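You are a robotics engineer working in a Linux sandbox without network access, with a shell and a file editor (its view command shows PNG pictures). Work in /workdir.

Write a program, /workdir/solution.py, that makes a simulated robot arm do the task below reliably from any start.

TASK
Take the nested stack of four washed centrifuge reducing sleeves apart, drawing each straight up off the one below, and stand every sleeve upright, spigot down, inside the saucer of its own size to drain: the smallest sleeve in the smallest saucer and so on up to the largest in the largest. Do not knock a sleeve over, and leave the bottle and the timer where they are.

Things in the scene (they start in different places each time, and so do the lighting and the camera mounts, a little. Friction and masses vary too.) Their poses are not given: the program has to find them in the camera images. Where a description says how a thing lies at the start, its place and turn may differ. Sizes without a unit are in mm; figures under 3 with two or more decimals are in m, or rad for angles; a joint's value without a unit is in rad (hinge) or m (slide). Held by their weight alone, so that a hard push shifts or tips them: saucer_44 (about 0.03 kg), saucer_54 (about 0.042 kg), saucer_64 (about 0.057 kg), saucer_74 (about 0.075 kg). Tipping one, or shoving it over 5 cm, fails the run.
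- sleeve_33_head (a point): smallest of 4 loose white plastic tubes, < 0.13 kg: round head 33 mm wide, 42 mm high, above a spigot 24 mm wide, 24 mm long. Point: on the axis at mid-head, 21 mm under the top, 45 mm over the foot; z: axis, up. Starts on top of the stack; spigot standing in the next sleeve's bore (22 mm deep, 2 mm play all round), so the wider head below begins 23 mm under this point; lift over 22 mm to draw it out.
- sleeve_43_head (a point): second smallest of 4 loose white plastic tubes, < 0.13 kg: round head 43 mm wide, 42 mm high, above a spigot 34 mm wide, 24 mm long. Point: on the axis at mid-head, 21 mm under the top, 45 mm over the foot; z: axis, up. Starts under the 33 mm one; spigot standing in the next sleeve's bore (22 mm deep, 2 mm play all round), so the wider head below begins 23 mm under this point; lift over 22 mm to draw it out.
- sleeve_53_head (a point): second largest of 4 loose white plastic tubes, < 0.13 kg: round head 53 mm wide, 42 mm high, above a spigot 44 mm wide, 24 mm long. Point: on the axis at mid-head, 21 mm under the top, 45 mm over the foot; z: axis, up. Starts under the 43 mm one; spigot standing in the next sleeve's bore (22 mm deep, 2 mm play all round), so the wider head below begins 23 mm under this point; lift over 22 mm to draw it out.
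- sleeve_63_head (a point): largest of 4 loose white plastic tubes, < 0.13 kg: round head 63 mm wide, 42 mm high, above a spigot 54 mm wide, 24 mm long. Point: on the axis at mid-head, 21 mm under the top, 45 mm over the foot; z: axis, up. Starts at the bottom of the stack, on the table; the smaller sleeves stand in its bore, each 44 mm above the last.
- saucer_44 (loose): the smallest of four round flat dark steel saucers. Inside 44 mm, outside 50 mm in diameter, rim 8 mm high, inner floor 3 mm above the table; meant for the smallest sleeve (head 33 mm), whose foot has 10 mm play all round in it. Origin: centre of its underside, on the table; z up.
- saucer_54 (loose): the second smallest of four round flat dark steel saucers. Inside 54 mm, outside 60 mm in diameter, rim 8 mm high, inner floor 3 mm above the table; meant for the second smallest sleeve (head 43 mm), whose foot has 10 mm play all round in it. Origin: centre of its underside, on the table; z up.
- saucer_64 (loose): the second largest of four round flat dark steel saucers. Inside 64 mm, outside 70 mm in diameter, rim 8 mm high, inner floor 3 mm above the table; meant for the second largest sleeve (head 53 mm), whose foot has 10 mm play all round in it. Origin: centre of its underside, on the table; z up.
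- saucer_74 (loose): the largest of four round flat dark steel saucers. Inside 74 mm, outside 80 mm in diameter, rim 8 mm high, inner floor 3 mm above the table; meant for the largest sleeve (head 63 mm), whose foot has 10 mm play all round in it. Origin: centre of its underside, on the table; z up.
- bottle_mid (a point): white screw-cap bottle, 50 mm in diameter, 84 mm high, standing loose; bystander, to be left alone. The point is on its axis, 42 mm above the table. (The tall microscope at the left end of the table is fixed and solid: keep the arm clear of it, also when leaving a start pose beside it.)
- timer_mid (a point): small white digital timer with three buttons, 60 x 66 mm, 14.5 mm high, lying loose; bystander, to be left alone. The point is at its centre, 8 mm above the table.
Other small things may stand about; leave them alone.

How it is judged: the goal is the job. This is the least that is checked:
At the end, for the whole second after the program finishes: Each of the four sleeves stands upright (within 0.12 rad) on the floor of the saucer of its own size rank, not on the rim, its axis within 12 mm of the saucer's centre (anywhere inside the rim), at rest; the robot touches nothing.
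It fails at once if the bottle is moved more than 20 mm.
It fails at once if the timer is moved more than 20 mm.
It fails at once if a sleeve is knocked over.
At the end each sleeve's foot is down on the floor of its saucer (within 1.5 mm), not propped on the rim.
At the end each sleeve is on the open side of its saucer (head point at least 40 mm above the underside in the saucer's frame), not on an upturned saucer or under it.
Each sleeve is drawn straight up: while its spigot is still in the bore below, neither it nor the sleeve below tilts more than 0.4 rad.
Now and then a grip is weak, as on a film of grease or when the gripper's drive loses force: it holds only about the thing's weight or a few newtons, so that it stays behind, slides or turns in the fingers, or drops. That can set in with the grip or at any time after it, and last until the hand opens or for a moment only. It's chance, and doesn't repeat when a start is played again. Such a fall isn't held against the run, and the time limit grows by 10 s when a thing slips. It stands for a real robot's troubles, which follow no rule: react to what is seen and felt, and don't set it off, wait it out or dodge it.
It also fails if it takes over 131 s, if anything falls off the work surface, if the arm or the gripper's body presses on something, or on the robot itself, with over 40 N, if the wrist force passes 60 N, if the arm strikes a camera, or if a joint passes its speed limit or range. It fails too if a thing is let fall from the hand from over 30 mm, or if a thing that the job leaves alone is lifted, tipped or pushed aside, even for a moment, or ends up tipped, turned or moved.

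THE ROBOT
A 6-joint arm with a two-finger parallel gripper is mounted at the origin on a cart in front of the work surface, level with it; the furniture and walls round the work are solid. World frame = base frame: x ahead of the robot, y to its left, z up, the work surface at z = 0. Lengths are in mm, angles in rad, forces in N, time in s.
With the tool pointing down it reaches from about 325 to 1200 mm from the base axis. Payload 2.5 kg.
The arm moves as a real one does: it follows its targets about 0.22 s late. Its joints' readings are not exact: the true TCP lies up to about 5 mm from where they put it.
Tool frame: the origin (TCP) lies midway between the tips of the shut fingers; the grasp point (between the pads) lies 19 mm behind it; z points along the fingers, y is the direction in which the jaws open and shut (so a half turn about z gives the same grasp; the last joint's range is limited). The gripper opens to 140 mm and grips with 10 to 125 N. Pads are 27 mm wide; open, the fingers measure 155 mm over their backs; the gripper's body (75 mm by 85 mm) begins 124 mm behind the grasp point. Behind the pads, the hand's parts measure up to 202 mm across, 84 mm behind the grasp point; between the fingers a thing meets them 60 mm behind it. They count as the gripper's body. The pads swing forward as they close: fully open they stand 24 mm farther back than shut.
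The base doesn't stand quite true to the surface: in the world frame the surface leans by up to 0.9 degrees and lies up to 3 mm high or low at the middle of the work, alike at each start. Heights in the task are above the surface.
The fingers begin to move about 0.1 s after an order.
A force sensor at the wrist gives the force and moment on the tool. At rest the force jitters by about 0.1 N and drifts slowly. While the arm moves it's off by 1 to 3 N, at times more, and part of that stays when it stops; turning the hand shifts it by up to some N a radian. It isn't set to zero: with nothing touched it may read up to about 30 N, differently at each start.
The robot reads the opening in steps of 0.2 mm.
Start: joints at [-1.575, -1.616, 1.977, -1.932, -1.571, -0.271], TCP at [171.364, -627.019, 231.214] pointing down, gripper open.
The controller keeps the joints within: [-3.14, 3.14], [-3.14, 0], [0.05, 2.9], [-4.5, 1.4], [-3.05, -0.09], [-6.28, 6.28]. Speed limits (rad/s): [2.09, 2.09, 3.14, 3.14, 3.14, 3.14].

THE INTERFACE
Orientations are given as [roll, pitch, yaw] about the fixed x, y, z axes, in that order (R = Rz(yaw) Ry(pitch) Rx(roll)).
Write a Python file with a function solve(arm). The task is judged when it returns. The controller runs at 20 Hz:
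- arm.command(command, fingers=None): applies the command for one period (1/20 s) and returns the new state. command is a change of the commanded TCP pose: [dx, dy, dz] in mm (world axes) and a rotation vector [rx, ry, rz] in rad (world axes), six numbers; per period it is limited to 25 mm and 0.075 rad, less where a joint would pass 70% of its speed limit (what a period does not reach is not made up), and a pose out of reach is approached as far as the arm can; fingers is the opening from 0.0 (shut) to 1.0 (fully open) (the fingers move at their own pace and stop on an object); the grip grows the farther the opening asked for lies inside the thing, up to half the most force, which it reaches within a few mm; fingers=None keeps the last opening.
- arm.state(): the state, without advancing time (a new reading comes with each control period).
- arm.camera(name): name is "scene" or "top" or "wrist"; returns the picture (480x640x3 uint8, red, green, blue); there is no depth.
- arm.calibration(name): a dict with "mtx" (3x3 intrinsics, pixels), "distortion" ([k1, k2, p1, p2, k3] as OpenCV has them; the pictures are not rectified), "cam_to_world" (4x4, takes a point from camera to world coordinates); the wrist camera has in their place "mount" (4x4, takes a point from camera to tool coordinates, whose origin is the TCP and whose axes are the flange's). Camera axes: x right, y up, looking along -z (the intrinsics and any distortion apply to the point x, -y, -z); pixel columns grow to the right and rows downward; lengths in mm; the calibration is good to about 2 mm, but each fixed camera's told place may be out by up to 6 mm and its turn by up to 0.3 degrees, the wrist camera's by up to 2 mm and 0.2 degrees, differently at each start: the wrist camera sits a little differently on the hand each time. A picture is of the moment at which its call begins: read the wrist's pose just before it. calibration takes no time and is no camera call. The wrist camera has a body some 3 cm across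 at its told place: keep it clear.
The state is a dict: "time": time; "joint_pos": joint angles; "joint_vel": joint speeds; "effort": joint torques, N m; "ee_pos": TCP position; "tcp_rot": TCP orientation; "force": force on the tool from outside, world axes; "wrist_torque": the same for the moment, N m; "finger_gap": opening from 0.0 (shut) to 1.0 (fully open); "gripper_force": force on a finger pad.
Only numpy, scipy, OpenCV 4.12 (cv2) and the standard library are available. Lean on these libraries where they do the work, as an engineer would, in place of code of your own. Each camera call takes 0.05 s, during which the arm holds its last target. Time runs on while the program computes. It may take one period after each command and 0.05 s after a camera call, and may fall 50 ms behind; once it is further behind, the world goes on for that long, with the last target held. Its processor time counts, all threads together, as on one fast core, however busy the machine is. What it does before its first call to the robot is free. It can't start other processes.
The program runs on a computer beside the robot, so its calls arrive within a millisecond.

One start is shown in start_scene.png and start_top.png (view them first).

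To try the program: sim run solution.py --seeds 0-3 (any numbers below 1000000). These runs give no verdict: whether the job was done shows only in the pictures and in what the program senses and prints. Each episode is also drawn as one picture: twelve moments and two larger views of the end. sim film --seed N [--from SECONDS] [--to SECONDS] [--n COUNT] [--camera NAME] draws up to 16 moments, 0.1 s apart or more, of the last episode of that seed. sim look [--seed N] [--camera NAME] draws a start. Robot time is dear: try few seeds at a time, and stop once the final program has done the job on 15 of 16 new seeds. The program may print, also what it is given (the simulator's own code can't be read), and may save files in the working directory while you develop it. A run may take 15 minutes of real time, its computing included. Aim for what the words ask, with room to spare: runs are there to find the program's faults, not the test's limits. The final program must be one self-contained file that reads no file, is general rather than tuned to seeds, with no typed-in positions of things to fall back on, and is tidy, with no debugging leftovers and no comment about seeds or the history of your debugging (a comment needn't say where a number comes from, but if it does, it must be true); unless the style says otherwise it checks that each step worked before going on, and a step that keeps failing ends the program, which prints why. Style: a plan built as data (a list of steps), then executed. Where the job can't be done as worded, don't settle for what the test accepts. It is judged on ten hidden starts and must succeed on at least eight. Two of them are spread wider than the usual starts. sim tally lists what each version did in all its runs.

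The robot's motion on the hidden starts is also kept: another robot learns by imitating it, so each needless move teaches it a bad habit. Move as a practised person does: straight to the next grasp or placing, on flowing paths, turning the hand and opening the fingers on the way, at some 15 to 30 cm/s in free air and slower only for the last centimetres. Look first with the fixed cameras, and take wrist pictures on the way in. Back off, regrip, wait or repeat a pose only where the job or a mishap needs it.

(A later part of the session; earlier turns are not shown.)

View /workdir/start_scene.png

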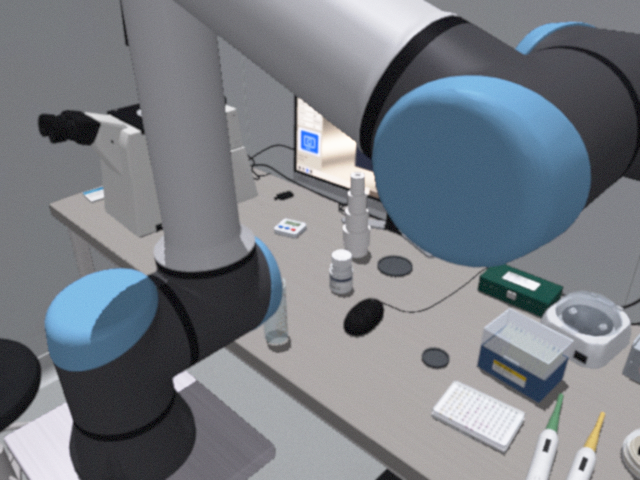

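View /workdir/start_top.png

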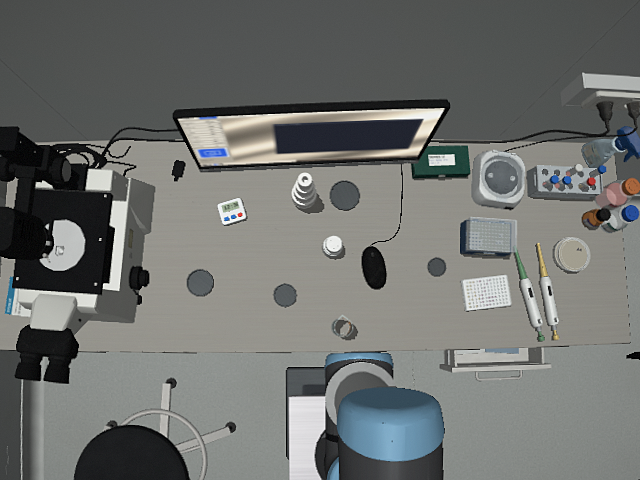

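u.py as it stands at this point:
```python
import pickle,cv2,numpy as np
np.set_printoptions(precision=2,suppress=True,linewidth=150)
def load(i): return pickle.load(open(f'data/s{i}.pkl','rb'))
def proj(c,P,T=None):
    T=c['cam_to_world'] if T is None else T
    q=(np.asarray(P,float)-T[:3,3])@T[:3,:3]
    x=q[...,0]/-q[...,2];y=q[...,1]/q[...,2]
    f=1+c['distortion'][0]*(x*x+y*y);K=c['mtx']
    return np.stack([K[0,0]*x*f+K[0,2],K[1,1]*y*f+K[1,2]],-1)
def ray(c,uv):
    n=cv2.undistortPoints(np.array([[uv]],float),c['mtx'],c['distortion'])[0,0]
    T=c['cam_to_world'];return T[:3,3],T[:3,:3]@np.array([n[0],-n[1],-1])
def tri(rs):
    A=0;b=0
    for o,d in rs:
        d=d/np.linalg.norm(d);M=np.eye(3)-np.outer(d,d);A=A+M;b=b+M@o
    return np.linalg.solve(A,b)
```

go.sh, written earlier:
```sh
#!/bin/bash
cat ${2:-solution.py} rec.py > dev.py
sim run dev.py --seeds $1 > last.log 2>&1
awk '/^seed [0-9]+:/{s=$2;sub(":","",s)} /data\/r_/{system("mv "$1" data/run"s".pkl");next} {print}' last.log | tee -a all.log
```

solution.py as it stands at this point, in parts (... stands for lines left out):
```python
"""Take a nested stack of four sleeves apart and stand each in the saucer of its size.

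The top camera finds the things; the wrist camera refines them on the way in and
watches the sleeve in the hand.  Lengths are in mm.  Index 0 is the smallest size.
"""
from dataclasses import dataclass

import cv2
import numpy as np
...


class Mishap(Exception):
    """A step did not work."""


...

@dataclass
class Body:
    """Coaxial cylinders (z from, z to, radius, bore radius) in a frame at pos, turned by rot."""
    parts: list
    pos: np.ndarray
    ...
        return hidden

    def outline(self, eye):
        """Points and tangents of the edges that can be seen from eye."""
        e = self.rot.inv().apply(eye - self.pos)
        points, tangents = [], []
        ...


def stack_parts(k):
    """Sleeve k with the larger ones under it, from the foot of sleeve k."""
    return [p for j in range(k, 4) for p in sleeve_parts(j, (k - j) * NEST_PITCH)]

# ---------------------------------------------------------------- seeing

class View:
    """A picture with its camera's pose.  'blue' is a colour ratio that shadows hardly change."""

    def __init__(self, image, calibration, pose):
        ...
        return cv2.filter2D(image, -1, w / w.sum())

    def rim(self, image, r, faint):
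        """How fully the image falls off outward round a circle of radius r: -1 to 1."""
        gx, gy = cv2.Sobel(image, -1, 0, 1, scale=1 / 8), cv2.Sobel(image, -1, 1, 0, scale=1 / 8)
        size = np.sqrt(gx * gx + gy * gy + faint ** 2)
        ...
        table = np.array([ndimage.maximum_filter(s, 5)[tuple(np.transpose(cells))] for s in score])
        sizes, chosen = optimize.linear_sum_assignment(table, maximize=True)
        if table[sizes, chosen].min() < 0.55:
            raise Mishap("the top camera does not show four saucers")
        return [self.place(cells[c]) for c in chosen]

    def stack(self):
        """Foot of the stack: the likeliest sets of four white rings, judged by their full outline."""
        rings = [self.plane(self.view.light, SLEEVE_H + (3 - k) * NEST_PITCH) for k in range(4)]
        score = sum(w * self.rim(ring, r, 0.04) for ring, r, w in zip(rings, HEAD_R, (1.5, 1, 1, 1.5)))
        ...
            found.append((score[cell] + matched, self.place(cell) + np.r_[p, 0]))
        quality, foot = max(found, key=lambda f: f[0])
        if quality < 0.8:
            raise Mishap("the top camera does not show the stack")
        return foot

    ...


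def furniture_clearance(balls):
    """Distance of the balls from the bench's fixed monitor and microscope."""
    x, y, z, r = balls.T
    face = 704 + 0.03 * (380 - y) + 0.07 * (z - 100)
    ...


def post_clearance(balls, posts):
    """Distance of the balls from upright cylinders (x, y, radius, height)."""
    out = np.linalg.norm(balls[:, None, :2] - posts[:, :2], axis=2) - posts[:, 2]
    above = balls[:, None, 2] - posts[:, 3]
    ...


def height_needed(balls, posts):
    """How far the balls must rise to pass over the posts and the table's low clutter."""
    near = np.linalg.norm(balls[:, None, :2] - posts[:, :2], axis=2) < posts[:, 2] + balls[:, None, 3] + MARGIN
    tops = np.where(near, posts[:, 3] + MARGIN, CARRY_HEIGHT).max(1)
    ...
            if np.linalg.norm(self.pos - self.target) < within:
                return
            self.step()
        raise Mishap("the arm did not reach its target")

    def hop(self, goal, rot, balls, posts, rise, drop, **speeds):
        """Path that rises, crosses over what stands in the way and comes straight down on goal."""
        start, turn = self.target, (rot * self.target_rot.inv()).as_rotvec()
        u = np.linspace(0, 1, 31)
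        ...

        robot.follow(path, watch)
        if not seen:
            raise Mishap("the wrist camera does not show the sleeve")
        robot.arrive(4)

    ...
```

```bash
cd /workdir; cp solution.py v1.py; cat > solution.py <<'E'
"""Take a nested stack of four sleeves apart and stand each in the saucer of its size.

The top camera finds the things; the wrist camera refines them on the way in and watches
the sleeve in the hand.  solve() builds the plan as a list of steps and runs it; a step that
goes wrong raises a Mishap, and steps that make it good are put in its place.
Lengths are in mm.  k is a size rank, 0 being the smallest.
"""
from dataclasses import dataclass

import cv2
import numpy as np
from scipy import ndimage, optimize
from scipy.spatial.transform import Rotation as Rot

cv2.setNumThreads(1)

# The things.
HEAD_R = (16.5, 21.5, 26.5, 31.5)
BORE_R = (7.0, 14.0, 19.0, 24.0)
SAUCER_R = (25.0, 30.0, 35.0, 40.0)
SLEEVE_H, SPIGOT_H, MID_HEAD, NEST_PITCH = 66.0, 24.0, 45.0, 44.0
SAUCER_FLOOR, SAUCER_RIM = 3.0, 8.0
BOTTLE_R, BOTTLE_H = 25.0, 84.0

# The hand.
MAX_GAP = 140.0
GRASP_BACK, PAD_HALF = 19.0, 13.5
GRASP_HEIGHT = 53.0         # of the grasp point over a standing sleeve's foot
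JAW_PLAY = 22.0             # opening beyond the head's width
LIGHT_GRIP, FIRM_GRIP = 1.5, 2.3    # opening asked for inside the head's width
LEAN = 0.2                  # keeps the wrist back from the monitor
YAW_MIN = -2.2              # one turn from here stays within the last joint's range

# Motion.
DT = 0.05
CRUISE, ACCEL, TURN_RATE = 270.0, 700.0, 0.85
CLUTTER_H, MARGIN = 60.0, 15.0      # least height to cross the table at; room kept round things
HOVER, CREEP = 4.0, 0.6             # the last stretch of setting down, and its step
TOUCH_FORCE, BUMP_FORCE = 2.0, 10.0
BLOCKED = 100.0                     # cost of a hand pose that has no room
MAX_MISHAPS = 6                     # for one sleeve

X, Y, UP = np.eye(3)


class Mishap(Exception):
    """A step did not work."""


class WeakGrip(Mishap):
    """The grip gave way while the sleeve could still be put back."""


def flat(v):
    return np.array([v[0], v[1], 0.0])


def on_table(p):
    """The point of the work surface under p: the surface leans a little in the base frame."""
    return np.array([p[0], p[1], 3.7 - 0.0047 * p[0] - 0.007 * p[1]])


@dataclass
class Body:
    """Coaxial cylinders (z from, z to, radius, bore radius) in a frame at pos, turned by rot."""
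    parts: list
    pos: np.ndarray
    rot: Rot = Rot.identity()

    @property
    def axis(self):
        return self.rot.apply(UP)

    @property
    def head(self):
        return self.pos + MID_HEAD * self.axis

    def moved(self, rot, shift):
        return Body(self.parts, rot.apply(self.pos) + shift, rot * self.rot)

    def pitch(self, yaw):
        """Angle of the axis from upright, towards the heading yaw."""
        return np.arctan2(self.axis @ [np.cos(yaw), np.sin(yaw), 0], self.axis[2])

    def hides(self, points, eye):
        p = self.rot.inv().apply(points - self.pos)
        d = self.rot.inv().apply(eye - self.pos) - p
        hidden = np.zeros(len(p), bool)
        for z0, z1, r, _ in self.parts:
            t = np.sort((np.array([[z0 + 0.3], [z1 - 0.3]]) - p[:, 2]) / d[:, 2], 0).clip(0, 1)
            s = np.clip(-(p * d)[:, :2].sum(1) / (d * d)[:, :2].sum(1), t[0], t[1])
            hidden |= (t[1] > t[0]) & (np.hypot(*(p + s[:, None] * d)[:, :2].T) < r - 0.1)
        return hidden

    def outline(self, eye):
        """Points and tangents of the edges that can be seen from eye."""
        e = self.rot.inv().apply(eye - self.pos)
        points, tangents = [], []
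        for z0, z1, r, bore in self.parts:
            for z, q in [(z1, r), (z0, r)] + [(z1, bore)] * (bore > 0):
                a = np.linspace(0, 2 * np.pi, int(2.2 * q), endpoint=False)
                points.append(np.c_[q * np.cos(a), q * np.sin(a), np.full_like(a, z)])
                tangents.append(np.c_[-np.sin(a), np.cos(a), 0 * a])
            z = np.arange(z0 + 3, z1 - 2, 3.5)
            for side in (1, -1):
                a = np.arctan2(e[1], e[0]) + side * np.arccos(min(1, r / np.hypot(*e[:2])))
                points.append([r * np.cos(a), r * np.sin(a), 0] + z[:, None] * UP)
                tangents.append(np.tile(UP, (len(z), 1)))
        points = self.rot.apply(np.vstack(points)) + self.pos
        shown = ~self.hides(points, eye)
        return points[shown], self.rot.apply(np.vstack(tangents))[shown]


def sleeve_parts(k, z=0.0):
    return [(z + SPIGOT_H, z + SLEEVE_H, HEAD_R[k], BORE_R[k]), (z, z + SPIGOT_H, HEAD_R[k] - 4.5, 0)]


def stack_parts(k):
    """Sleeve k with the larger ones under it, from the foot of sleeve k."""
    return [p for j in range(k, 4) for p in sleeve_parts(j, (k - j) * NEST_PITCH)]


def resting(k, place, yaw, pitch):
    """Sleeve k on the table with its head over place: standing, lying or upside down."""
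    rot = Rot.from_euler("yz", [pitch, yaw])
    axis = rot.apply(UP)
    height = MID_HEAD if axis[2] > 0.5 else SLEEVE_H - MID_HEAD if axis[2] < -0.5 else HEAD_R[k]
    return Body(sleeve_parts(k), on_table(place) + height * UP - MID_HEAD * axis, rot)


# ---------------------------------------------------------------- seeing

def slide(direction, spread, reach=0):
    """A freedom of a fit, in mm: its twist, its prior spread and how far it is searched."""
    return np.r_[direction, 0, 0, 0], spread, reach


def swing(axis, spread, reach=0):
    """A freedom to turn about the head's middle, in mm at a radius of 50 mm."""
    return np.r_[0, 0, 0, axis / 50], spread, reach


def shifts(reach):
    return [slide(X, 20, reach), slide(Y, 20, reach), slide(UP, 3)]


def shifts_and_tilts(body, reach):
    return shifts(reach) + [swing(body.rot.apply(a), 8) for a in (X, Y)]


class View:
    """A picture with its camera's pose.  'blue' is a colour ratio that shadows hardly change."""

    def __init__(self, image, calibration, pose):
        self.mtx = np.asarray(calibration["mtx"])
        self.k1 = calibration["distortion"][0]
        self.rot, self.eye = np.asarray(pose)[:3, :3], np.asarray(pose)[:3, 3]
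        logs = cv2.log(cv2.GaussianBlur(image.astype("f4"), (0, 0), 0.7) + 6)
        self.light = logs[..., 1].copy()
        self.blue = logs[..., 2] - logs[..., 0]
        channels = self.light, 2 * cv2.GaussianBlur(self.blue, (0, 0), 1)
        self.slopes = cv2.merge([cv2.Sobel(c, -1, a, 1 - a, scale=1 / 8) for c in channels for a in (1, 0)])
        not_finger = (cv2.cvtColor(image, cv2.COLOR_RGB2GRAY) >= 22).astype("u1")
        self.clear = cv2.erode(not_finger, np.ones((5, 5), "u1"), borderValue=0)

    def project(self, points):
        q = (points - self.eye) @ self.rot
        xy = q[..., :2] * [-1, 1] / q[..., 2:]
        r2 = np.minimum((xy * xy).sum(-1, keepdims=True), 1.5)
        return xy * (1 + self.k1 * r2) * np.diag(self.mtx)[:2] + self.mtx[:2, 2]

    def fit(self, body, freedoms, edges=None, colour_only=False):
        """Move the body's edges onto the picture's, searching over the first two freedoms.

        Returns the moved body, the share of its visible edge that is matched and the share
        that is visible.
        """
        points, tangents = body.outline(self.eye) if edges is None else edges
        twists, spread, reach = (np.array(column, float) for column in zip(*freedoms))
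        moves = twists[:, None, :3] + np.cross(twists[:, None, 3:], points - body.head)
        prior = 1 / spread ** 2

        def across(uv, n):
            uv = uv.astype("f4")
            g = cv2.remap(self.slopes, uv, None, cv2.INTER_LINEAR)
            if colour_only:
                g[..., :2] = 0
            seen = cv2.remap(self.clear, uv, None, cv2.INTER_NEAREST)
            energy = sum((g[..., i] * n[:, 0] + g[..., i + 1] * n[:, 1]) ** 2 for i in (0, 2))
            return energy * seen, np.einsum("...i,...i", g, g), seen

        def linearise(p):
            q = points + np.tensordot(p, moves, 1)
            uv = self.project(q)
            t = self.project(q + 0.1 * tangents) - uv
            n = np.c_[t[:, 1], -t[:, 0]] / np.linalg.norm(t, axis=1)[:, None]
            return uv, n.astype("f4"), self.project(q + moves) - uv

        p = np.zeros(len(twists))
        uv, n, jac = linearise(p)
        pitch = 1 if np.linalg.norm(jac[0], axis=1).mean() > 1.2 else 2
        grid = np.stack(np.meshgrid(*[np.arange(-r, r + 0.1, pitch) for r in reach[:2]]), -1).reshape(-1, 2)
        some = slice(None, None, max(1, len(points) // 80))
        energy, total, _ = across(uv[some] + np.tensordot(grid, jac[:2, some], 1), n[some])
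        p[:2] = grid[((energy / (total + 0.012 ** 2)) ** 2).mean(1).argmax()]
        offsets, each = np.arange(-3, 3.1, 0.25), np.arange(len(points))
        for width in (3, 2, 1.5, 1.5):
            uv, n, jac = linearise(p)
            energy, total, seen = across(uv + offsets[:, None, None] * n, n)
            best = (np.sqrt(energy) * np.exp(-0.5 * (offsets / width) ** 4)[:, None]).argmax(0)
            miss = offsets[best]
            edge = energy[best, each] > 0.7 * (total[best, each] + 0.008 ** 2)
            a = (jac * n).sum(-1).T
            w = edge / (1 + (2 * miss / width) ** 2) ** 2 / 4
            p += np.linalg.solve(a.T @ (a * w[:, None]) + np.diag(prior), a.T @ (w * miss) - prior * p)
        seen = seen[len(offsets) // 2] > 0
        matched = (edge & seen & (abs(miss) < 1.1)).sum() / max(seen.sum(), 1)
        twist = p @ twists
        turn = Rot.from_rotvec(twist[3:])
        return body.moved(turn, body.head - turn.apply(body.head) + twist[:3]), matched, seen.mean()

    def saucer(self, saucer, in_front):
        """The saucer refitted by its silhouette, or None if too little of it shows."""
        points, tangents = saucer.outline(self.eye)
        out = points - saucer.pos
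        silhouette = (out[:, 2] < 1) | (out @ flat(self.eye - saucer.pos) < 0)
        keep = silhouette & ~in_front.hides(points, self.eye)
        share = keep.sum() / silhouette.sum()
        if share > 0.35:
            fitted, matched, shown = self.fit(saucer, [slide(X, 8, 14), slide(Y, 8, 14)],
                                              (points[keep], tangents[keep]), colour_only=True)
            if matched > 0.7 and shown * share > 0.35:
                return fitted
        return None


class TableMap:
    """A picture redrawn on level planes over the table, where circles are circles."""
    CELL = 2.5
    GX, GY = np.meshgrid(np.arange(300, 790, CELL), np.arange(-380, 560, CELL), indexing="ij")

    def __init__(self, view):
        self.view = view

    def points(self, z):
        return np.dstack([self.GX, self.GY, np.full_like(self.GX, z)])

    def sample(self, channel, z):
        return cv2.remap(channel, self.view.project(self.points(z)).astype("f4"), None, cv2.INTER_LINEAR)

    def plane(self, channel, z):
        image = self.sample(channel, z)
        return image - np.median(image[::4, ::4])

    def offsets(self, r):
        a = np.arange(-int(r / self.CELL) - 2, int(r / self.CELL) + 3) * self.CELL
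        x, y = np.meshgrid(a, a, indexing="ij")
        return x, y, np.hypot(x, y) + 1e-6

    def mean(self, image, r0, r1):
        d = self.offsets(r1)[2]
        w = ((d >= r0) & (d <= r1)).astype("f4")
        return cv2.filter2D(image, -1, w / w.sum())

    def rim(self, image, r, faint):
        """How fully the image falls off outward round a circle of radius r: -1 to 1."""
        gx, gy = cv2.Sobel(image, -1, 0, 1, scale=1 / 8), cv2.Sobel(image, -1, 1, 0, scale=1 / 8)
        size = np.sqrt(gx * gx + gy * gy + faint ** 2)
        x, y, d = self.offsets(r)
        w = np.clip(1 - abs(d - r) / self.CELL, 0, 1)
        w /= w.sum() * d
        return -cv2.filter2D(gx / size, -1, w * x) - cv2.filter2D(gy / size, -1, w * y)

    def peaks(self, score, count, apart=45):
        score, cells = score.copy(), []
        for _ in range(count):
            i, j = np.unravel_index(score.argmax(), score.shape)
            cells.append((i, j))
            cv2.circle(score, (int(j), int(i)), int(apart / self.CELL), -1, -1)
        return cells

    def place(self, cell):
        return on_table([self.GX[cell], self.GY[cell]])

    def saucers(self):
        """Places of the four dark, bluish discs, by size."""
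        blue, light = self.plane(self.view.blue, 6), self.plane(self.view.light, 6)
        dark = np.clip(0.2 - light / 0.2, 0, 1) * np.clip((light + 1.9) / 0.3, 0, 1)
        score = np.array([(0.7 * self.rim(blue, r, 0.012) + 0.3 * self.rim(-light, r, 0.05))
                          * self.mean(dark, 0, r - 4) for r in SAUCER_R])
        cells = self.peaks(score.max(0), 7)
        table = np.array([ndimage.maximum_filter(s, 5)[tuple(np.transpose(cells))] for s in score])
        sizes, chosen = optimize.linear_sum_assignment(table, maximize=True)
        if table[sizes, chosen].min() < 0.5:
            raise Mishap("the top camera does not show four saucers")
        return [self.place(cells[c]) for c in chosen]

    def stack(self):
        """Foot of the stack: the likeliest sets of four white rings, judged by their full outline."""
        rings = [self.plane(self.view.light, SLEEVE_H + (3 - k) * NEST_PITCH) for k in range(4)]
        score = sum(w * self.rim(ring, r, 0.04) for ring, r, w in zip(rings, HEAD_R, (1.5, 1, 1, 1.5)))
        score = (score - self.rim(rings[0], BORE_R[0], 0.04)) / 6
        score *= np.clip(self.mean(rings[0], 9, 15) / 0.2 + 0.5, 0, 1)
        found = []
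        for cell in self.peaks(score, 3):
            guess = Body(stack_parts(0), self.place(cell) + 3 * NEST_PITCH * UP)
            stack, matched, _ = self.view.fit(guess, [slide(X, 5), slide(Y, 5)])
            found.append((score[cell] + matched, on_table(stack.pos)))
        quality, foot = max(found, key=lambda f: f[0])
        if quality < 0.8:
            raise Mishap("the top camera does not show the stack")
        return foot

    def bottle(self, stack):
        cap, shoulder = self.plane(self.view.light, BOTTLE_H), self.plane(self.view.light, 58)
        score = self.mean(np.clip(cap / 0.2 + 0.3, 0, 1), 0, 15) ** 2 * (
            self.rim(cap, 20, 0.04) + self.rim(shoulder, BOTTLE_R, 0.04))
        score[np.hypot(self.GX - stack[0], self.GY - stack[1]) < 60] = 0
        return self.place(self.peaks(score, 1)[0])

    def bare_places(self):
        """The widest stretches of bare table within easy reach, with their radii."""
        blue, light = self.plane(self.view.blue, 6), self.plane(self.view.light, 6)
        bare = ndimage.median_filter((abs(blue) < 0.07) & (light < 0.25) & (light > -1.2), 3)
        room = ndimage.distance_transform_edt(bare) * self.CELL
        room[(abs(self.GX - 550) > 120) | (abs(self.GY - 100) > 320)] = 0
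        return [(self.place(cell), room[cell]) for cell in self.peaks(room, 8)]

    def stray_sleeve(self, k, known):
        """Sleeve k wherever it stands or lies in a wrist picture, apart from the known bodies."""
        view, r = self.view, HEAD_R[k]
        energy = (view.slopes ** 2).sum(-1)
        white = np.clip((view.light - np.median(view.light[view.clear > 0])) / 0.2, 0, 1)
        cue = self.sample((energy / (energy + 0.02 ** 2) + 0.3 * white) * view.clear, r)
        for body in known:
            cue[body.hides(self.points(r).reshape(-1, 3), view.eye).reshape(cue.shape)] = 0
        cue = self.mean(cue, 0, r + 10)
        cue[(self.GX > 735) | (self.GY < -290) | (self.GY > 510)] = 0
        poses = [(0, 0), (0, np.pi)] + [(yaw, np.pi / 2) for yaw in np.arange(20) * np.pi / 10]
        best, found = 0.62, None
        for cell in self.peaks(cue, 12, apart=32):
            fits = []
            for yaw, pitch in poses:
                guess = resting(k, self.place(cell), yaw, pitch)
                guess.pos += 7 * flat(guess.axis)
                fits.append(view.fit(guess, shifts(22) + [swing(UP, 8)] * (pitch == np.pi / 2)))
            body = max(fits, key=lambda f: f[1] * min(f[2] + 0.2, 1))[0]
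            for _ in range(2):
                body, matched, shown = view.fit(body, shifts_and_tilts(body, 2))
            apart = all(np.linalg.norm(flat(body.head - other.pos)) > 30 for other in known)
            if matched > best and shown > 0.7 and apart:
                best, found = matched, body
            if best > 0.8:
                break
        return found


# ---------------------------------------------------------------- keeping clear

def hand_rotation(attitude):
    """attitude is (yaw, lean).  At yaw 0 the wrist camera is on the robot's side of the fingers,
    and a positive lean tips the hand about its jaw axis towards the camera's side."""
    return Rot.from_euler("xyz", [np.pi, attitude[1], np.pi + attitude[0]])


def in_yaw_range(yaw):
    return (yaw - YAW_MIN) % (2 * np.pi) + YAW_MIN


def pad_setback(gap):
    return 24 * (gap / MAX_GAP) ** 2


def hand_balls(gap):
    """The hand, its camera and, last, the wrist as balls (x, y, z, radius) in the tool frame."""
    side = [(x, gap / 2 + 4, -s - pad_setback(gap), 7) for x in (-7, 7) for s in (7, 20, 35, 50)]
    side += [(x, gap / 2 + 18, -s, 15) for x in (-6, 6) for s in (75, 100)]
    side += [(0, 47 + 0.2 * gap, -s, 19) for s in (125, 150)]
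    middle = [(86, 12, -225, 28)] + [(0, 0, -s, r) for s, r in ((180, 48), (220, 48), (280, 60), (360, 65))]
    return np.array(side + [(x, -y, z, r) for x, y, z, r in side] + middle, float)


def sleeve_balls(k):
    r = HEAD_R[k]
    return np.array([(0.7 * r * np.cos(a), 0.7 * r * np.sin(a), z, 0.3 * r)
                     for a in np.arange(8) * np.pi / 4 for z in (0.3 * r, SLEEVE_H - 0.3 * r)])


def placed(balls, rot, pos):
    return np.c_[rot.apply(balls[:, :3]) + pos, balls[:, 3]]


def furniture_clearance(balls):
    """Distance of the balls from the bench's fixed monitor and microscope."""
    x, y, z, r = balls.T
    face = 704 + 0.03 * (380 - y) + 0.07 * (z - 100)
    monitor = np.max([face - x, -180 - y, y - 390, 70 - z, z - 425], 0)
    microscope = np.where(z - r < 280, 505, 560) - y
    return (np.minimum(monitor, microscope) - r).min()


def post_clearance(balls, posts):
    """Distance of the balls from upright cylinders (x, y, radius, height)."""
    out = np.linalg.norm(balls[:, None, :2] - posts[:, :2], axis=2) - posts[:, 2]
    above = balls[:, None, 2] - posts[:, 3]
    return (np.hypot(out.clip(0), above.clip(0)) - balls[:, None, 3]).min()


def height_needed(balls, posts):
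    """How far the balls must rise to pass over the posts and the table's low clutter."""
    near = np.linalg.norm(balls[:, None, :2] - posts[:, :2], axis=2) < posts[:, 2] + balls[:, None, 3] + MARGIN
    tops = np.where(near, posts[:, 3] + MARGIN, 0).max(1).clip(CLUTTER_H)
    return (tops - balls[:, 2] + balls[:, 3]).max()


def grasp_pos(k, body, attitude):
    """Where the TCP goes to hold the sleeve, with the pads' corners clear of the table."""
    lean = attitude[1]
    point = body.pos + GRASP_HEIGHT * body.axis if body.axis[2] > 0.8 and abs(lean) < 0.5 else body.head
    point[2] = max(point[2], on_table(point)[2] + 5 + GRASP_BACK * np.cos(lean) + PAD_HALF * abs(np.sin(lean)))
    return point + hand_rotation(attitude).apply(UP) * (GRASP_BACK + pad_setback(2 * HEAD_R[k]))


# ---------------------------------------------------------------- moving

class Path:
    """A timed, rounded path through the corners; the hand turns between the second and the last but one."""

    def __init__(self, corners, attitude_from, attitude_to, start_speed=CRUISE, end_speed=CRUISE):
        corners, turn = np.array(corners), np.subtract(attitude_to, attitude_from)
        at = np.r_[0, np.cumsum(np.linalg.norm(np.diff(corners, axis=0), axis=1) + 1e-3)]
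        s = np.linspace(0, at[-1], max(int(at[-1]), 30))
        turned = np.interp(s, at[[1, -2]] if len(at) > 3 else at[[0, -1]], (0, 1))
        line = np.column_stack([np.interp(s, at, c) for c in corners.T] + [attitude_from + turned[:, None] * turn])
        pad = min(48, len(s) - 1)
        line = np.pad(line, ((pad, pad), (0, 0)), mode="reflect", reflect_type="odd")
        self.poses = ndimage.gaussian_filter1d(line, pad / 4, axis=0)[pad:-pad]
        self.end = corners[-1]

        change = np.gradient(self.poses, axis=0)
        ds = np.linalg.norm(change[:, :3], axis=1) + 1e-6
        bend = np.linalg.norm(np.gradient(change[:, :3] / ds[:, None], axis=0), axis=1) / ds + 1e-9
        spin = np.linalg.norm(change[:, 3:], axis=1) / ds + 1e-9
        speed = np.minimum(np.sqrt(1.5 * ACCEL / bend), TURN_RATE / spin).clip(0, CRUISE)
        speed[s < 24] = speed[s < 24].clip(0, start_speed)
        speed[s > s[-1] - 20] = speed[s > s[-1] - 20].clip(0, end_speed)
        speed[[0, -1]] = 0
        run = 2 * ACCEL * np.cumsum(ds)
        square = np.minimum.accumulate(speed ** 2 - run) + run
        square = np.minimum.accumulate((square + run)[::-1])[::-1] - run
        speed = np.sqrt(square.clip(0))
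        self.times = np.r_[0, np.cumsum((ds[1:] + ds[:-1]) / (speed[1:] + speed[:-1] + 1e-9))]
        self.duration = self.times[-1]

    def pose(self, t):
        pose = np.array([np.interp(t, self.times, c) for c in self.poses.T])
        return pose[:3], pose[3:]


class Robot:
    """The arm, with the pose and opening last commanded."""

    def __init__(self, arm):
        self.arm = arm
        self.calibration = {name: arm.calibration(name) for name in ("top", "wrist")}
        self.state = arm.state()
        self.target, self.target_rot, self.opening = self.pos, self.rot, self.gap
        _, lean, yaw = self.state["tcp_rot"]
        self.attitude = np.array([in_yaw_range(yaw - np.pi), lean])

    pos = property(lambda self: np.array(self.state["ee_pos"]))
    rot = property(lambda self: Rot.from_euler("xyz", self.state["tcp_rot"]))
    gap = property(lambda self: self.state["finger_gap"] * MAX_GAP)
    force = property(lambda self: np.array(self.state["force"]))
    grip_force = property(lambda self: self.state["gripper_force"])

    def step(self, pos=None, attitude=None):
        if attitude is not None:
            self.attitude = attitude
        move = np.zeros(3) if pos is None else pos - self.target
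        turn = (hand_rotation(self.attitude) * self.target_rot.inv()).as_rotvec()
        move *= 24.5 / max(np.linalg.norm(move), 24.5)
        turn *= 0.073 / max(np.linalg.norm(turn), 0.073)
        self.state = self.arm.command(np.r_[move, turn], float(np.clip(self.opening / MAX_GAP, 0, 1)))
        self.target, self.target_rot = self.target + move, Rot.from_rotvec(turn) * self.target_rot

    def until(self, done, periods=14):
        """Hold the target until done() is true; says whether it came true."""
        for _ in range(periods):
            if done():
                return True
            self.step()
        return done()

    def arrive(self, within):
        if not self.until(lambda: np.linalg.norm(self.pos - self.target) < within):
            self.target, self.target_rot = self.pos, self.rot
            raise Mishap("the arm did not reach its target")

    def halt(self):
        """Stop where the hand is, rather than at the target that it lags behind."""
        here = self.pos
        for _ in range(3):
            self.step(here)

    def look(self, name="wrist"):
        self.state = self.arm.state()
        calibration = self.calibration[name]
        if name == "wrist":
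            tool = np.eye(4)
            tool[:3, :3], tool[:3, 3] = self.rot.as_matrix(), self.pos
            pose = tool @ calibration["mount"]
        else:
            pose = calibration["cam_to_world"]
        return View(self.arm.camera(name), calibration, pose)

    def follow(self, path, watch=lambda t: None):
        """Run along the path.  watch(t) is called each period and may return a corrected end."""
        t, shift, wanted, usual = 0.0, np.zeros(3), np.zeros(3), self.force
        clock, behind = self.arm.state()["time"], 0.0
        while t < path.duration or np.linalg.norm(wanted - shift) > 0.1:
            behind = min(behind + self.arm.state()["time"] - clock, DT)     # lost on a picture
            catch_up = min(behind, DT / 3)
            t, behind = t + DT + catch_up, behind - catch_up
            shift += (wanted - shift) * 3 / max(np.linalg.norm(wanted - shift), 3)
            pos, attitude = path.pose(t)
            self.step(pos + shift, attitude)
            clock = self.state["time"]
            if t > 0.3 and np.linalg.norm(self.force - usual) > BUMP_FORCE:
                self.step(self.pos + 3 * UP)
                self.halt()
                raise Mishap("the hand bumped into something")
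            usual += (self.force - usual) * (0.1 if t > 0.3 else 1)
            end = watch(t)
            if end is not None:
                wanted = end - path.end

    def line(self, goal, **speeds):
        return Path([self.target, goal], self.attitude, self.attitude, **speeds)

    def hop(self, goal, attitude, balls, posts, **speeds):
        """Path that rises, crosses over what stands in the way and comes straight down on goal."""
        start, u = self.target, np.linspace(0, 1, 31)
        track = flat(start) + u[:, None] * flat(goal - start)
        radius = np.linalg.norm(track, axis=1)
        least = min(450, radius[0], radius[-1])
        bow = ((least - radius)[1:-1] / np.sin(np.pi * u[1:-1])).max().clip(0)
        track += (bow * np.sin(np.pi * u) / radius)[:, None] * track        # round the base
        attitudes = self.attitude + u[:, None] * np.subtract(attitude, self.attitude)
        z = [height_needed(placed(balls, hand_rotation(a), p), posts) for a, p in zip(attitudes, track)]
        z = ndimage.maximum_filter1d(z, 3) + 5
        z[0], z[-1] = max(z[0] + MARGIN, start[2]), max(z[-1] + MARGIN, goal[2])
        for i in range(len(u) - 1):                                         # taut over the obstacles
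            z[i + 1] = z[i] + ((z[i + 1:] - z[i]) / np.arange(1, len(u) - i)).max()
        return Path([start, *(track + z[:, None] * UP), goal], self.attitude, attitude, **speeds)


def due(times, t):
    """Whether any of the times has come; those that have are struck off."""
    count = len(times)
    times[:] = [when for when in times if when > t]
    return len(times) < count


# ---------------------------------------------------------------- the job

class Job:
    """What is known of the things, and the steps of the plan."""
    YAWS = np.arange(-10, 21) * 0.2

    def __init__(self, arm):
        self.robot = Robot(arm)
        self.table, self.bottle, self.saucers, self.sleeves = None, None, [], []
        self.nested = [True] * 4
        self.saucer_seen = [False] * 4
        self.aligned = False    # whether the top camera's offset has been taken out
        self.level = 0.0        # height of the table as the wrist camera tells it
        self.parking = False    # whether the sleeve has to be laid down and gripped afresh
        self.held = None        # the gripped sleeve, in the tool frame
        self.aim = None         # the pose in which to set it down

    # What stands where, and how to hold the hand.

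    def posts(self, without=None):
        sleeves = [(*s.head[:2], HEAD_R[k], s.head[2] + (SLEEVE_H - MID_HEAD if s.axis[2] > 0.95 else HEAD_R[k]))
                   for k, s in enumerate(self.sleeves) if k != without]
        return np.array(sleeves + [(*self.bottle[:2], BOTTLE_R + 5, BOTTLE_H)])

    def in_saucer(self, k):
        return Body(sleeve_parts(k), on_table(self.saucers[k].pos) + (SAUCER_FLOOR + self.level) * UP)

    def in_hand(self):
        return self.held.moved(self.robot.rot, self.robot.pos)

    def hand_pos_for_aim(self, attitude):
        return self.aim.head - hand_rotation(attitude).apply(self.held.head)

    def roomiest(self, k, body, attitudes, from_yaw):
        """Cost and attitude of the best way to hold sleeve k in a pose: room first, then little turning."""
        balls, posts = hand_balls(2 * HEAD_R[k] + JAW_PLAY), self.posts(k)
        posts = posts[np.hypot(*(posts[:, :2] - body.head[:2]).T) > 15]
        best = (np.inf, None)
        for effort, attitude in sorted((0.5 * abs(a[0] - from_yaw) + 0.3 * abs(a[0]), a) for a in attitudes):
            if effort >= best[0]:
                break
            hand = placed(balls, hand_rotation(attitude), grasp_pos(k, body, attitude))
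            from_base = np.hypot(*hand[-1, :2]) - 325 - 200 * np.sin(attitude[1]) ** 2
            room = min(post_clearance(hand, posts), from_base,
                       *(furniture_clearance(hand + [0, 0, lift, 0]) for lift in (0, 60)))
            best = min(best, (effort + max(0, 22 - room) ** 2 / 100 + BLOCKED * (room < 2), attitude))
        return best

    def choose_grasp(self, k):
        """The attitude to grip in, such that the sleeve can then be stood in its saucer.
        Failing that, one in which it can be parked, lying the right way round."""
        sleeve = self.sleeves[k]
        now = self.robot.attitude[0] if self.aligned else 0.0
        if sleeve.axis[2] > 0.8:
            direct = [(3 * abs(d), [(yaw, LEAN + d) for yaw in self.YAWS]) for d in (0, -0.1, 0.1, -0.2)]
            others = []
        elif sleeve.axis[2] > -0.8:
            yaws = in_yaw_range(np.arctan2(sleeve.axis[1], sleeve.axis[0]) + np.array([0, np.pi]))
            direct = [(abs(d), [(yaw, d - sleeve.pitch(yaw) / 2)]) for d in (0, -0.15, 0.15) for yaw in yaws]
            others = [(yaw, lean) for yaw in yaws for lean in (0, -0.2, 0.2, -0.4, 0.4)]
        else:
            direct, others = [], [(yaw, lean) for yaw in self.YAWS for lean in (-np.pi / 4, np.pi / 4)]
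        best = (np.inf, None)
        for extra, attitudes in direct:
            if extra < best[0]:
                cost, (yaw, lean) = self.roomiest(k, sleeve, attitudes, now)
                standing = [(y, lean + sleeve.pitch(yaw)) for y in self.YAWS]
                best = min(best, (extra + cost + self.roomiest(k, self.in_saucer(k), standing, yaw)[0], (yaw, lean)))
        self.parking = bool(others) and best[0] >= BLOCKED
        if self.parking:
            best = self.roomiest(k, sleeve, others, now)
            if best[0] >= BLOCKED + 10:
                raise Mishap("there is no room to grip the sleeve where it lies")
        return best[1]

    def choose_aim(self, k):
        """Set the pose to put the held sleeve down in; returns the hand's attitude there."""
        now, lean = self.robot.attitude
        upright = np.arctan2(-self.held.axis[0], -self.held.axis[2])    # the lean that stands it up
        if not self.parking:
            self.aim = self.in_saucer(k)
            return self.roomiest(k, self.aim, [(yaw, upright) for yaw in self.YAWS], now)[1]
        pitch = np.copysign(np.pi / 2, upright)
        options = []
        for place, bare in self.table.bare_places():
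            for yaw in self.YAWS[::2]:
                body = resting(k, place, yaw, pitch)
                lay, attitude = self.roomiest(k, body, [(yaw, upright - pitch)], now)
                regrip = self.roomiest(k, body, [(yaw, -pitch / 2), (in_yaw_range(yaw + np.pi), pitch / 2)], yaw)[0]
                options.append((lay + regrip + max(0, 70 - bare) / 5, attitude, body))
        _, attitude, self.aim = min(options, key=lambda o: o[0])
        return attitude

    # Keeping the picture of things up to date.

    def see_resting(self, k, view, reach):
        """Refit sleeve k, and any under it, where it is thought to be; says whether it is there."""
        sleeve = self.sleeves[k]
        model = Body(stack_parts(k), sleeve.pos) if self.nested[k] else sleeve
        fitted, matched, shown = view.fit(model, shifts(reach))
        print("  rest", k, (fitted.pos - sleeve.pos).round(1), round(matched, 2), round(shown, 2))
        if matched < 0.5 or shown < 0.6:
            return False
        shift = fitted.pos - sleeve.pos
        for body in self.sleeves[k:] if self.nested[k] else [sleeve]:
            body.pos = body.pos + shift
        if not self.aligned:
            for saucer in self.saucers:
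                saucer.pos = on_table(saucer.pos + shift)
            self.bottle, self.aligned = self.bottle + shift, True
        return True

    def see_held(self, view):
        """Refit the sleeve in the hand; returns how far it has slid down and turned, if it has."""
        was, jaw = self.in_hand(), self.robot.rot.apply(Y)
        freedoms = [slide(was.axis, 20, 26), swing(jaw, 8, 16), slide(jaw, 1), slide(np.cross(jaw, was.axis), 2)]
        now, matched, _ = view.fit(was, freedoms)
        slid, turned = (was.head - now.head) @ was.axis, (now.rot * was.rot.inv()).magnitude()
        print("  held", round(self.robot.state["time"], 2), round(slid, 1), round(turned, 2), round(matched, 2))
        if matched < 0.45 or (abs(slid) < 3.5 and turned < 0.15):
            return 0.0, 0.0
        back = self.robot.rot.inv()
        self.held = now.moved(back, -back.apply(self.robot.pos))
        return slid, turned

    def check_not_empty(self):
        robot = self.robot
        if robot.grip_force < 0.2 and robot.gap < robot.opening + 0.25:
            self.held = None
            raise Mishap("the sleeve has left the fingers")

    # The steps.

    def survey(self, _):
        self.table = TableMap(self.robot.look("top"))
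        self.saucers = [Body([(0, SAUCER_RIM, r, 0)], p) for r, p in zip(SAUCER_R, self.table.saucers())]
        foot = self.table.stack()
        self.bottle = self.table.bottle(foot)
        self.sleeves = [Body(sleeve_parts(k), foot + (3 - k) * NEST_PITCH * UP) for k in range(4)]

    def reach(self, k):
        """Bring the open fingers round the head, correcting by wrist pictures on the way."""
        robot, attitude = self.robot, self.choose_grasp(k)
        gap, goal = 2 * HEAD_R[k] + JAW_PLAY, grasp_pos(k, self.sleeves[k], attitude)
        if np.linalg.norm(flat(goal - robot.target)) < 4 and np.allclose(attitude, robot.attitude, atol=0.01):
            path = robot.line(goal, end_speed=110)
        else:
            path = robot.hop(goal, attitude, hand_balls(gap), self.posts(), end_speed=110)
        looks, seen = [path.duration - 0.8, path.duration - 0.35], []

        def watch(t):
            if t > 0.6:
                robot.opening = gap
            if due(looks, t):
                seen.append(self.see_resting(k, robot.look(), 8 if any(seen) else 20))
                if not looks and not any(seen):
                    raise Mishap("the wrist camera does not show the sleeve")
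            return grasp_pos(k, self.sleeves[k], attitude)

        robot.follow(path, watch)
        robot.arrive(4)

    def grip(self, k):
        robot, width = self.robot, 2 * HEAD_R[k]
        robot.opening = width - LIGHT_GRIP
        robot.step()
        self.see_resting(k, robot.look(), 2)
        firm = robot.until(lambda: robot.grip_force > 6, 8)
        if not firm or abs(robot.gap - width) > 4:
            raise Mishap(f"the grip is {robot.grip_force:.0f} N at {robot.gap:.0f} mm")
        sleeve, back = self.sleeves[k], robot.rot.inv()
        if self.nested[k]:
            self.level = sleeve.pos[2] - on_table(sleeve.pos)[2] - (3 - k) * NEST_PITCH
        axis = back.apply(sleeve.axis)      # the pads centre it and square it up
        rot = Rot.from_rotvec(np.arctan2(axis[0], axis[2]) * Y)
        self.held = Body(sleeve.parts, back.apply(sleeve.head - robot.pos) * [1, 0, 1] - rot.apply(MID_HEAD * UP), rot)

    def carry(self, k):
        """Draw the sleeve straight up and take it to just over its aim, watching it and the saucer."""
        robot, attitude, width = self.robot, self.choose_aim(k), 2 * HEAD_R[k]
        balls = np.r_[hand_balls(robot.gap), placed(sleeve_balls(k), self.held.rot, self.held.pos)]
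        path = robot.hop(self.hand_pos_for_aim(attitude) + HOVER * UP, attitude, balls, self.posts(k),
                         start_speed=110, end_speed=90)
        looks = [0.33, *np.arange(path.duration - 0.3, 0.7, -0.55)]
        squeezed = []

        def watch(t):
            slid, turned, slack = 0.0, 0.0, robot.grip_force < 4
            if squeezed and t > squeezed[0] + 0.2:
                self.check_not_empty()
            if due(looks, t) or (slack and not squeezed):
                view = robot.look()
                slid, turned = self.see_held(view)
                saucer = view.saucer(self.saucers[k], self.in_hand()) if t > path.duration - 1.5 else None
                if saucer and not self.parking:
                    print("  saucer", (saucer.pos - self.saucers[k].pos).round(1))
                    self.saucers[k], self.saucer_seen[k] = saucer, True
                    self.aim = self.in_saucer(k)
            if slack or slid > 0:
                lifted = self.in_hand().head - self.sleeves[k].head
                if np.linalg.norm(flat(lifted)) < 4 and lifted[2] < 25:
                    raise WeakGrip("the grip gives way")
                robot.opening = width - FIRM_GRIP
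                squeezed.append(t)
            if turned > 0.15:
                raise Mishap("the sleeve has turned in the fingers")
            return self.hand_pos_for_aim(attitude) + HOVER * UP

        robot.follow(path, watch)
        if not (self.parking or self.saucer_seen[k]):
            raise Mishap("the wrist camera does not show the saucer")

    def put_back(self, k):
        """Lower a sleeve that is not properly held onto the place it came from."""
        robot = self.robot
        robot.halt()
        self.see_held(robot.look())
        self.aim = self.sleeves[k]
        height = (self.in_hand().head - self.aim.head)[2]
        if height > 2 and robot.grip_force > 0:
            robot.follow(robot.line(robot.pos * UP + flat(robot.target) - max(height - HOVER, 1) * UP, end_speed=60))
            self.set_down(k)

    def set_down(self, k):
        """Creep down until the foot is felt to touch, or is seen to ride up in a slippery grip."""
        robot, forces = self.robot, []
        robot.opening = 2 * HEAD_R[k] - LIGHT_GRIP
        lowest = self.hand_pos_for_aim(robot.attitude)[2] - 7
        while robot.target[2] > lowest:
            forces.append(robot.force[2])
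            robot.step(robot.target - CREEP * UP)
            if robot.force[2] - np.median(forces) > TOUCH_FORCE:
                print("touch", k, (self.in_hand().head - self.aim.head).round(1), len(forces))
                robot.step(flat(robot.target) + (robot.pos[2] + 0.3) * UP)
                return
        if robot.grip_force > 0.2 and self.see_held(robot.look())[0] >= 0:
            raise Mishap("the sleeve has not touched down")

    def release(self, k):
        robot = self.robot
        robot.opening, self.held = 2 * HEAD_R[k] + JAW_PLAY, None
        if not robot.until(lambda: robot.gap > 2 * HEAD_R[k] + 6):
            raise Mishap("the fingers do not open")

    def confirm(self, k):
        """See that the sleeve, let go, stands upright on its saucer's floor."""
        self.sleeves[k], self.nested[k] = self.aim, False
        if self.parking:
            raise Mishap("the sleeve is parked for a fresh grip")
        self.sleeves[k], matched, _ = self.robot.look().fit(self.aim, shifts_and_tilts(self.aim, 8))
        print("  stands", k, (self.sleeves[k].pos - self.aim.pos).round(1), self.sleeves[k].axis.round(3), round(matched, 2))
        if matched < 0.4 or not self.is_home(k):
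            raise Mishap("the sleeve does not stand in its saucer")

    def is_home(self, k):
        sleeve = self.sleeves[k]
        return sleeve.axis[2] > np.cos(0.1) and np.linalg.norm(flat(sleeve.pos - self.saucers[k].pos)) < 8

    def find(self, k):
        """Look for a sleeve that is not where it should be: first in its last place, then from above."""
        robot, (x, y, _) = self.robot, self.robot.pos
        robot.opening = max(robot.opening, 2 * HEAD_R[k] + JAW_PLAY)
        robot.until(lambda: abs(robot.gap - robot.opening) < 1 and np.linalg.norm(robot.pos - robot.target) < 1)
        if self.nested[k] and self.see_resting(k, robot.look(), 8):
            return
        known = [s for j, s in enumerate(self.sleeves) if j != k] + [Body([(0, BOTTLE_H, BOTTLE_R, 0)], self.bottle)]
        lookouts = sorted(((a, b) for a in (440, 580) for b in (-120, 100, 330)), key=lambda p: abs(p[1] - y))
        for place in [(np.clip(x - 35, 440, 600), np.clip(y, -180, 330))] + lookouts:
            path = robot.hop(np.array([*place, 290]), (0, LEAN), hand_balls(robot.gap), self.posts())
            robot.follow(path)
            robot.opening = MAX_GAP
            robot.until(lambda: robot.gap > MAX_GAP - 5 and np.linalg.norm(robot.pos - robot.target) < 2)
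            view = robot.look()
            sleeve = TableMap(view).stray_sleeve(k, known)
            if sleeve:
                print("  found", k, sleeve.head.round(), sleeve.axis.round(2))
                self.sleeves[k], self.nested[k] = sleeve, False
                self.saucers[k] = view.saucer(self.saucers[k], sleeve) or self.saucers[k]
                return
            if self.nested[k] and self.see_resting(k, view, 8):
                return
        raise Mishap("the sleeve is nowhere to be seen")

    def withdraw(self, _):
        self.robot.follow(self.robot.line(self.robot.target + 70 * UP))
        self.robot.arrive(3)


TRANSFER = [Job.reach, Job.grip, Job.carry, Job.set_down, Job.release, Job.confirm]


def remedy(job, step, mishap):
    """The steps that take the place of a sleeve's remaining ones after a mishap."""
    if step in (Job.survey, Job.withdraw):
        return [step]
    if isinstance(mishap, WeakGrip):
        return [Job.put_back, Job.release] + TRANSFER
    if job.held is not None:
        return TRANSFER[TRANSFER.index(Job.carry):]
    return [Job.find] + TRANSFER


def solve(arm):
    job = Job(arm)
    plan = [(Job.survey, "start")] + [(step, k) for k in range(4) for step in TRANSFER] + [(Job.withdraw, "end")]
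    mishaps = []
    while plan:
        step, k = plan.pop(0)
        try:
            step(job, k)
        except Mishap as mishap:
            mishaps.append(k)
            print(f"{step.__name__} ({k}): {mishap}")
            if mishaps.count(k) > MAX_MISHAPS:
                print("Stopped: this keeps going wrong.")
                return
            plan = [(s, k) for s in remedy(job, step, mishap)] + [entry for entry in plan if entry[1] != k]
    print("All four sleeves stand in their saucers.")
E
cat > t.py <<'E'
from u import *
import solution as S, time
for i in range(24):
    d=load(i);c=d['cal']['top'];t=time.process_time();v=S.View(d['img']['top'],c,c['cam_to_world']);T=S.TableMap(v)
    s=T.saucers();st=T.stack();b=T.bottle(st)
    print(i,np.array(s)[:,:2].ravel().round(),st[:2].round(),b[:2],'%.2f'%(time.process_time()-t),[int(r) for _,r in T.bare_places()])
E
python3 t.py; ./go.sh 11,13
```

```text
0 [ 415. -190.  448.  238.  385.  340.  665.  108.] [571. 284.] [632.5 -87.5] 0.38 [112, 109, 100, 97, 96, 95, 85, 84]
1 [ 675.   98.  390.  410.  450. -158.  538.   58.] [405. 268.] [595. -25.] 0.28 [110, 102, 100, 99, 90, 90, 88, 88]
2 [ 482. -240.  428.  382.  455.  238.  582.  258.] [680. 123.] [500.   62.5] 0.34 [122, 118, 103, 100, 96, 88, 87, 84]
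3 [562. 325. 610.  75. 450. 340. 658. -35.] [407. 244.] [512.5  77.5] 0.33 [108, 102, 98, 95, 93, 88, 87, 83]
4 [ 418.  355.  655.  272.  605.  -48.  425. -182.] [650. 172.] [457.5  87.5] 0.33 [140, 114, 108, 107, 107, 100, 98, 95]
5 [512.  50. 470. 172. 615.  28. 565. 315.] [477. 350.] [635. 135.] 0.30 [122, 109, 97, 96, 92, 84, 82, 80]
6 [ 622.   18.  512.   58.  470. -208.  420.  198.] [617. 159.] [447.5 345. ] 0.31 [122, 118, 109, 107, 105, 102, 99, 98]
7 [ 512. -170.  662.  148.  382.  375.  615.  -90.] [470. 107.] [477.5 257.5] 0.32 [128, 114, 101, 97, 92, 89, 87, 86]
8 [592.  -5. 640. 288. 582.  98. 425. 210.] [454.  62.] [ 415.  -202.5] 0.33 [130, 122, 113, 111, 107, 105, 104, 97]
9 [452. 105. 602. 330. 648. -80. 478. 218.] [655. 167.] [460. 375.] 0.33 [118, 105, 98, 94, 90, 86, 81, 79]
10 [670.  18. 432. 248. 650. 262. 510.  82.] [ 480. -154.] [652.5 147.5] 0.33 [143, 117, 115, 109, 99, 96, 95, 94]
11 [392. 332. 470.  78. 668. -82. 605.  75.] [ 392. -159.] [572.5 340. ] 0.33 [113, 110, 108, 101, 100, 93, 85, 84]
12 [ 595.  318.  448. -188.  435.  265.  665.  138.] [585.  10.] [527.5  92.5] 0.33 [118, 99, 99, 97, 95, 95, 94, 92]
13 [ 475.  125.  512.  272.  418. -175.  620.  265.] [642. 119.] [427.5 385. ] 0.29 [123, 118, 106, 103, 90, 88, 87, 87]
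14 [ 522.   45.  502. -142.  615.  135.  660.  262.] [421. 162.] [445. 320.] 0.22 [135, 104, 104, 100, 97, 95, 85, 80]
15 [ 658.   15.  490. -155.  600.  248.  382.  362.] [432. 266.] [622.5 145. ] 0.23 [143, 140, 109, 109, 107, 102, 100, 98]
16 [605. 112. 402. 235. 612. -25. 448. 400.] [ 484. -178.] [622.5 235. ] 0.33 [120, 106, 102, 100, 96, 93, 92, 92]
17 [682. 108. 450. 145. 570. 275. 388. 338.] [654. -39.] [455.   57.5] 0.32 [137, 121, 120, 116, 115, 115, 114, 106]
18 [ 432.  372.  510.   98.  458. -160.  670.   -5.] [608. 279.] [455.  257.5] 0.29 [113, 113, 104, 102, 86, 84, 82, 81]
19 [ 442.  322.  398. -180.  450.  172.  652.  102.] [507.  48.] [620.  337.5] 0.30 [120, 108, 107, 106, 96, 95, 94, 92]
20 [ 628.  172.  422. -218.  592.  332.  492.   45.] [379. 323.] [460.  202.5] 0.31 [102, 101, 99, 95, 82, 79, 78, 77]
21 [600. 358. 600.  82. 448. 308. 468. 192.] [ 458. -227.] [680. -20.] 0.33 [122, 117, 109, 99, 95, 95, 93, 92]
22 [ 460.   50.  592.   92.  452.  218.  408. -155.] [640. -49.] [635.  337.5] 0.32 [115, 102, 102, 97, 94, 90, 84, 81]
23 [ 485.  170.  428.  305.  602.  150.  485. -220.] [606.  15.] [620. 260.] 0.33 [143, 116, 113, 111, 108, 96, 95, 92]
seed 11: ran (32.72 s, 0.12 s of it while the program computed)
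  peaks (forces smoothed over 0.04 s; joint_speed as a share of its limit): {'wrist_N': 18.75, 'joint_speed': 0.43}
  printed:
      rest 0 [ 8.7  0.6 -0.3] 0.94 0.65
      rest 0 [ 0.8 -0.4 -0.1] 0.94 1.0
      rest 0 [-0.  -1.   0.3] 0.93 1.0
      held 3.92 -0.9 0.05 0.65
      held 4.82 -3.2 0.07 0.62
      held 5.37 0.1 0.01 0.81
      saucer [5.2 8.6 0. ]
      held 5.92 0.6 0.01 0.83
      saucer [ 1.6 -1.6  0. ]
      held 6.47 0.6 0.01 0.81
      saucer [ 0.9 -3.   0. ]
    touch 0 [ 0.1  0.  -0.5] 12
      stands 0 [ 2.   1.4 -0.2] [-0.012  0.011  1.   ] 0.91
      rest 1 [ 0.5 -2.3  0.9] 0.84 1.0
      rest 1 [-0.9  1.7 -0.9] 0.95 1.0
      rest 1 [0.2 0.8 0.2] 0.92 1.0
      held 11.52 -0.6 0.05 0.62
      held 11.97 0.6 0.01 0.83
      saucer [4.6 2.7 0. ]
      held 12.52 0.2 0.01 0.85
      saucer [ 1.5 -0.7  0. ]
      held 13.07 0.2 0.01 0.86
      saucer [ 0.5 -2.1  0. ]
    touch 1 [ 0.3 -0.1 -0.3] 12
      stands 1 [ 1.9  0.8 -0.2] [-0.01   0.012  1.   ] 0.88
      rest 2 [-0.1 -3.7  0.6] 0.83 1.0
      rest 2 [-0.4  2.4 -0.8] 0.91 1.0
      rest 2 [ 0.9  1.  -0.4] 0.88 1.0
      held 17.12 8.2 0.24 0.53
    carry (2): the grip gives way
      held 17.32 -9.2 0.32 0.78
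    touch 2 [-2.6  0.2  0.8] 10
      rest 2 [ 1.3 -0.6 -0.8] 0.76 1.0
      rest 2 [ 0.1  0.2 -0. ] 0.77 1.0
      held 19.02 4.9 0.08 0.49
    carry (2): the grip gives way
      held 19.22 -4.7 0.09 0.79
    touch 2 [ 0.9  1.  -0.4] 12
      rest 2 [0.5 0.3 0.7] 0.77 1.0
      rest 2 [-0.3  0.2  0.5] 0.74 1.0
      held 21.02 -0.8 0.17 0.57
    carry (2): the sleeve has turned in the fingers
      held 21.42 2.3 0.17 0.76
    carry (2): the sleeve has turned in the fingers
      held 21.82 -0.5 0.01 0.77
      held 22.57 -0.5 0.0 0.83
      held 23.12 -0.8 0.0 0.82
      saucer [ 6.6 -0.4  0. ]
    touch 2 [-0.   0.  -1.8] 14
      stands 2 [-0.8 -0.7  0.1] [-0.009  0.013  1.   ] 0.83
      rest 3 [-2.1 -1.4  1. ] 0.68 0.54
      rest 3 [-1.9 -1.  -0.3] 0.93 1.0
      rest 3 [1.1 0.2 0.1] 0.86 1.0
      held 27.37 0.4 0.01 0.83
      held 28.17 0.3 0.01 0.81
      saucer [7.8 1.6 0. ]
      held 28.72 0.3 0.01 0.84
      saucer [1.3 0.2 0. ]
      held 29.27 0.4 0.01 0.82
      saucer [-2.6 -1.5  0. ]
    touch 3 [ 0.1 -0.   0.2] 11
      stands 3 [1.6 0.8 0.3] [-0.01   0.012  1.   ] 0.87
    All four sleeves stand in their saucers.
seed 13: ran (28.31 s, 0.11 s of it while the program computed)
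  peaks (forces smoothed over 0.04 s; joint_speed as a share of its limit): {'wrist_N': 19.97, 'joint_speed': 0.37}
  printed:
      rest 0 [-2.8 -2.3  0.6] 0.75 0.88
      rest 0 [0.1 0.  1. ] 0.94 1.0
      rest 0 [0.2 0.2 0.1] 0.94 1.0
      held 5.06 12.6 0.31 0.45
      held 5.81 5.7 0.18 0.55
      saucer [-0.2  0.4  0. ]
    carry (0): the sleeve has turned in the fingers
      held 6.21 -5.2 0.21 0.84
      saucer [0.9 0.  0. ]
    carry (0): the sleeve has turned in the fingers
      held 6.61 -0.2 0.01 0.9
      saucer [1.2 0.1 0. ]
    touch 0 [ 0.1 -0.  -1.1] 13
      stands 0 [-0.8 -0.2  1.2] [-0.024  0.004  1.   ] 0.83
      rest 1 [0.8 0.4 0.1] 0.92 1.0
      rest 1 [-1.  -0.3  0. ] 0.93 1.0
      rest 1 [-0.2  0.   0.5] 0.91 1.0
      held 10.76 0.5 0.22 0.43
      held 11.61 7.1 0.15 0.47
      saucer [ 0.  -0.2  0. ]
    carry (1): the sleeve has turned in the fingers
      held 12.01 -5.5 0.16 0.76
      saucer [1.  0.2 0. ]
    carry (1): the sleeve has turned in the fingers
      held 12.41 -0.9 0.01 0.85
      saucer [1.1 0.2 0. ]
    touch 1 [ 0.3  0.1 -2.1] 15
      stands 1 [0.5 0.2 0.1] [-0.012  0.009  1.   ] 0.83
      rest 2 [ 2.4 -0.6 -1.4] 0.75 0.75
      rest 2 [-1.9  0.2  0.4] 0.89 1.0
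      rest 2 [-0.4  0.2  0.5] 0.89 1.0
      held 16.61 2.1 0.07 0.48
      held 17.46 7.5 0.15 0.49
      held 18.01 -6.4 0.15 0.82
      saucer [-0.4 -2.1  0. ]
    carry (2): the sleeve has turned in the fingers
      held 18.41 -1.0 0.0 0.83
      saucer [0.1 0.1 0. ]
      held 18.86 -1.1 0.0 0.85
      saucer [0.2 0.8 0. ]
    touch 2 [ 0.2 -0.2 -1.6] 14
      stands 2 [-0.1 -0.9  0.1] [-0.005  0.011  1.   ] 0.86
      rest 3 [ 1.   0.1 -0.9] 0.67 0.82
      rest 3 [-0.4 -0.3  0.4] 0.89 1.0
      rest 3 [-0.5  0.1  0.7] 0.88 1.0
      held 23.46 0.8 0.01 0.75
      held 24.16 7.9 0.14 0.48
      saucer [2.1 1.1 0. ]
      held 24.71 -6.5 0.15 0.77
      saucer [ 1.1 -0.7  0. ]
    touch 3 [ 0.3  0.  -1.5] 14
      stands 3 [ 0.2  0.2 -0.1] [-0.006  0.01   1.   ] 0.84
    All four sleeves stand in their saucers.
seed 11 drawn, picture: /workdir/pics/film_54_11.png
seed 13 drawn, picture: /workdir/pics/film_54_13.png
2 run
```

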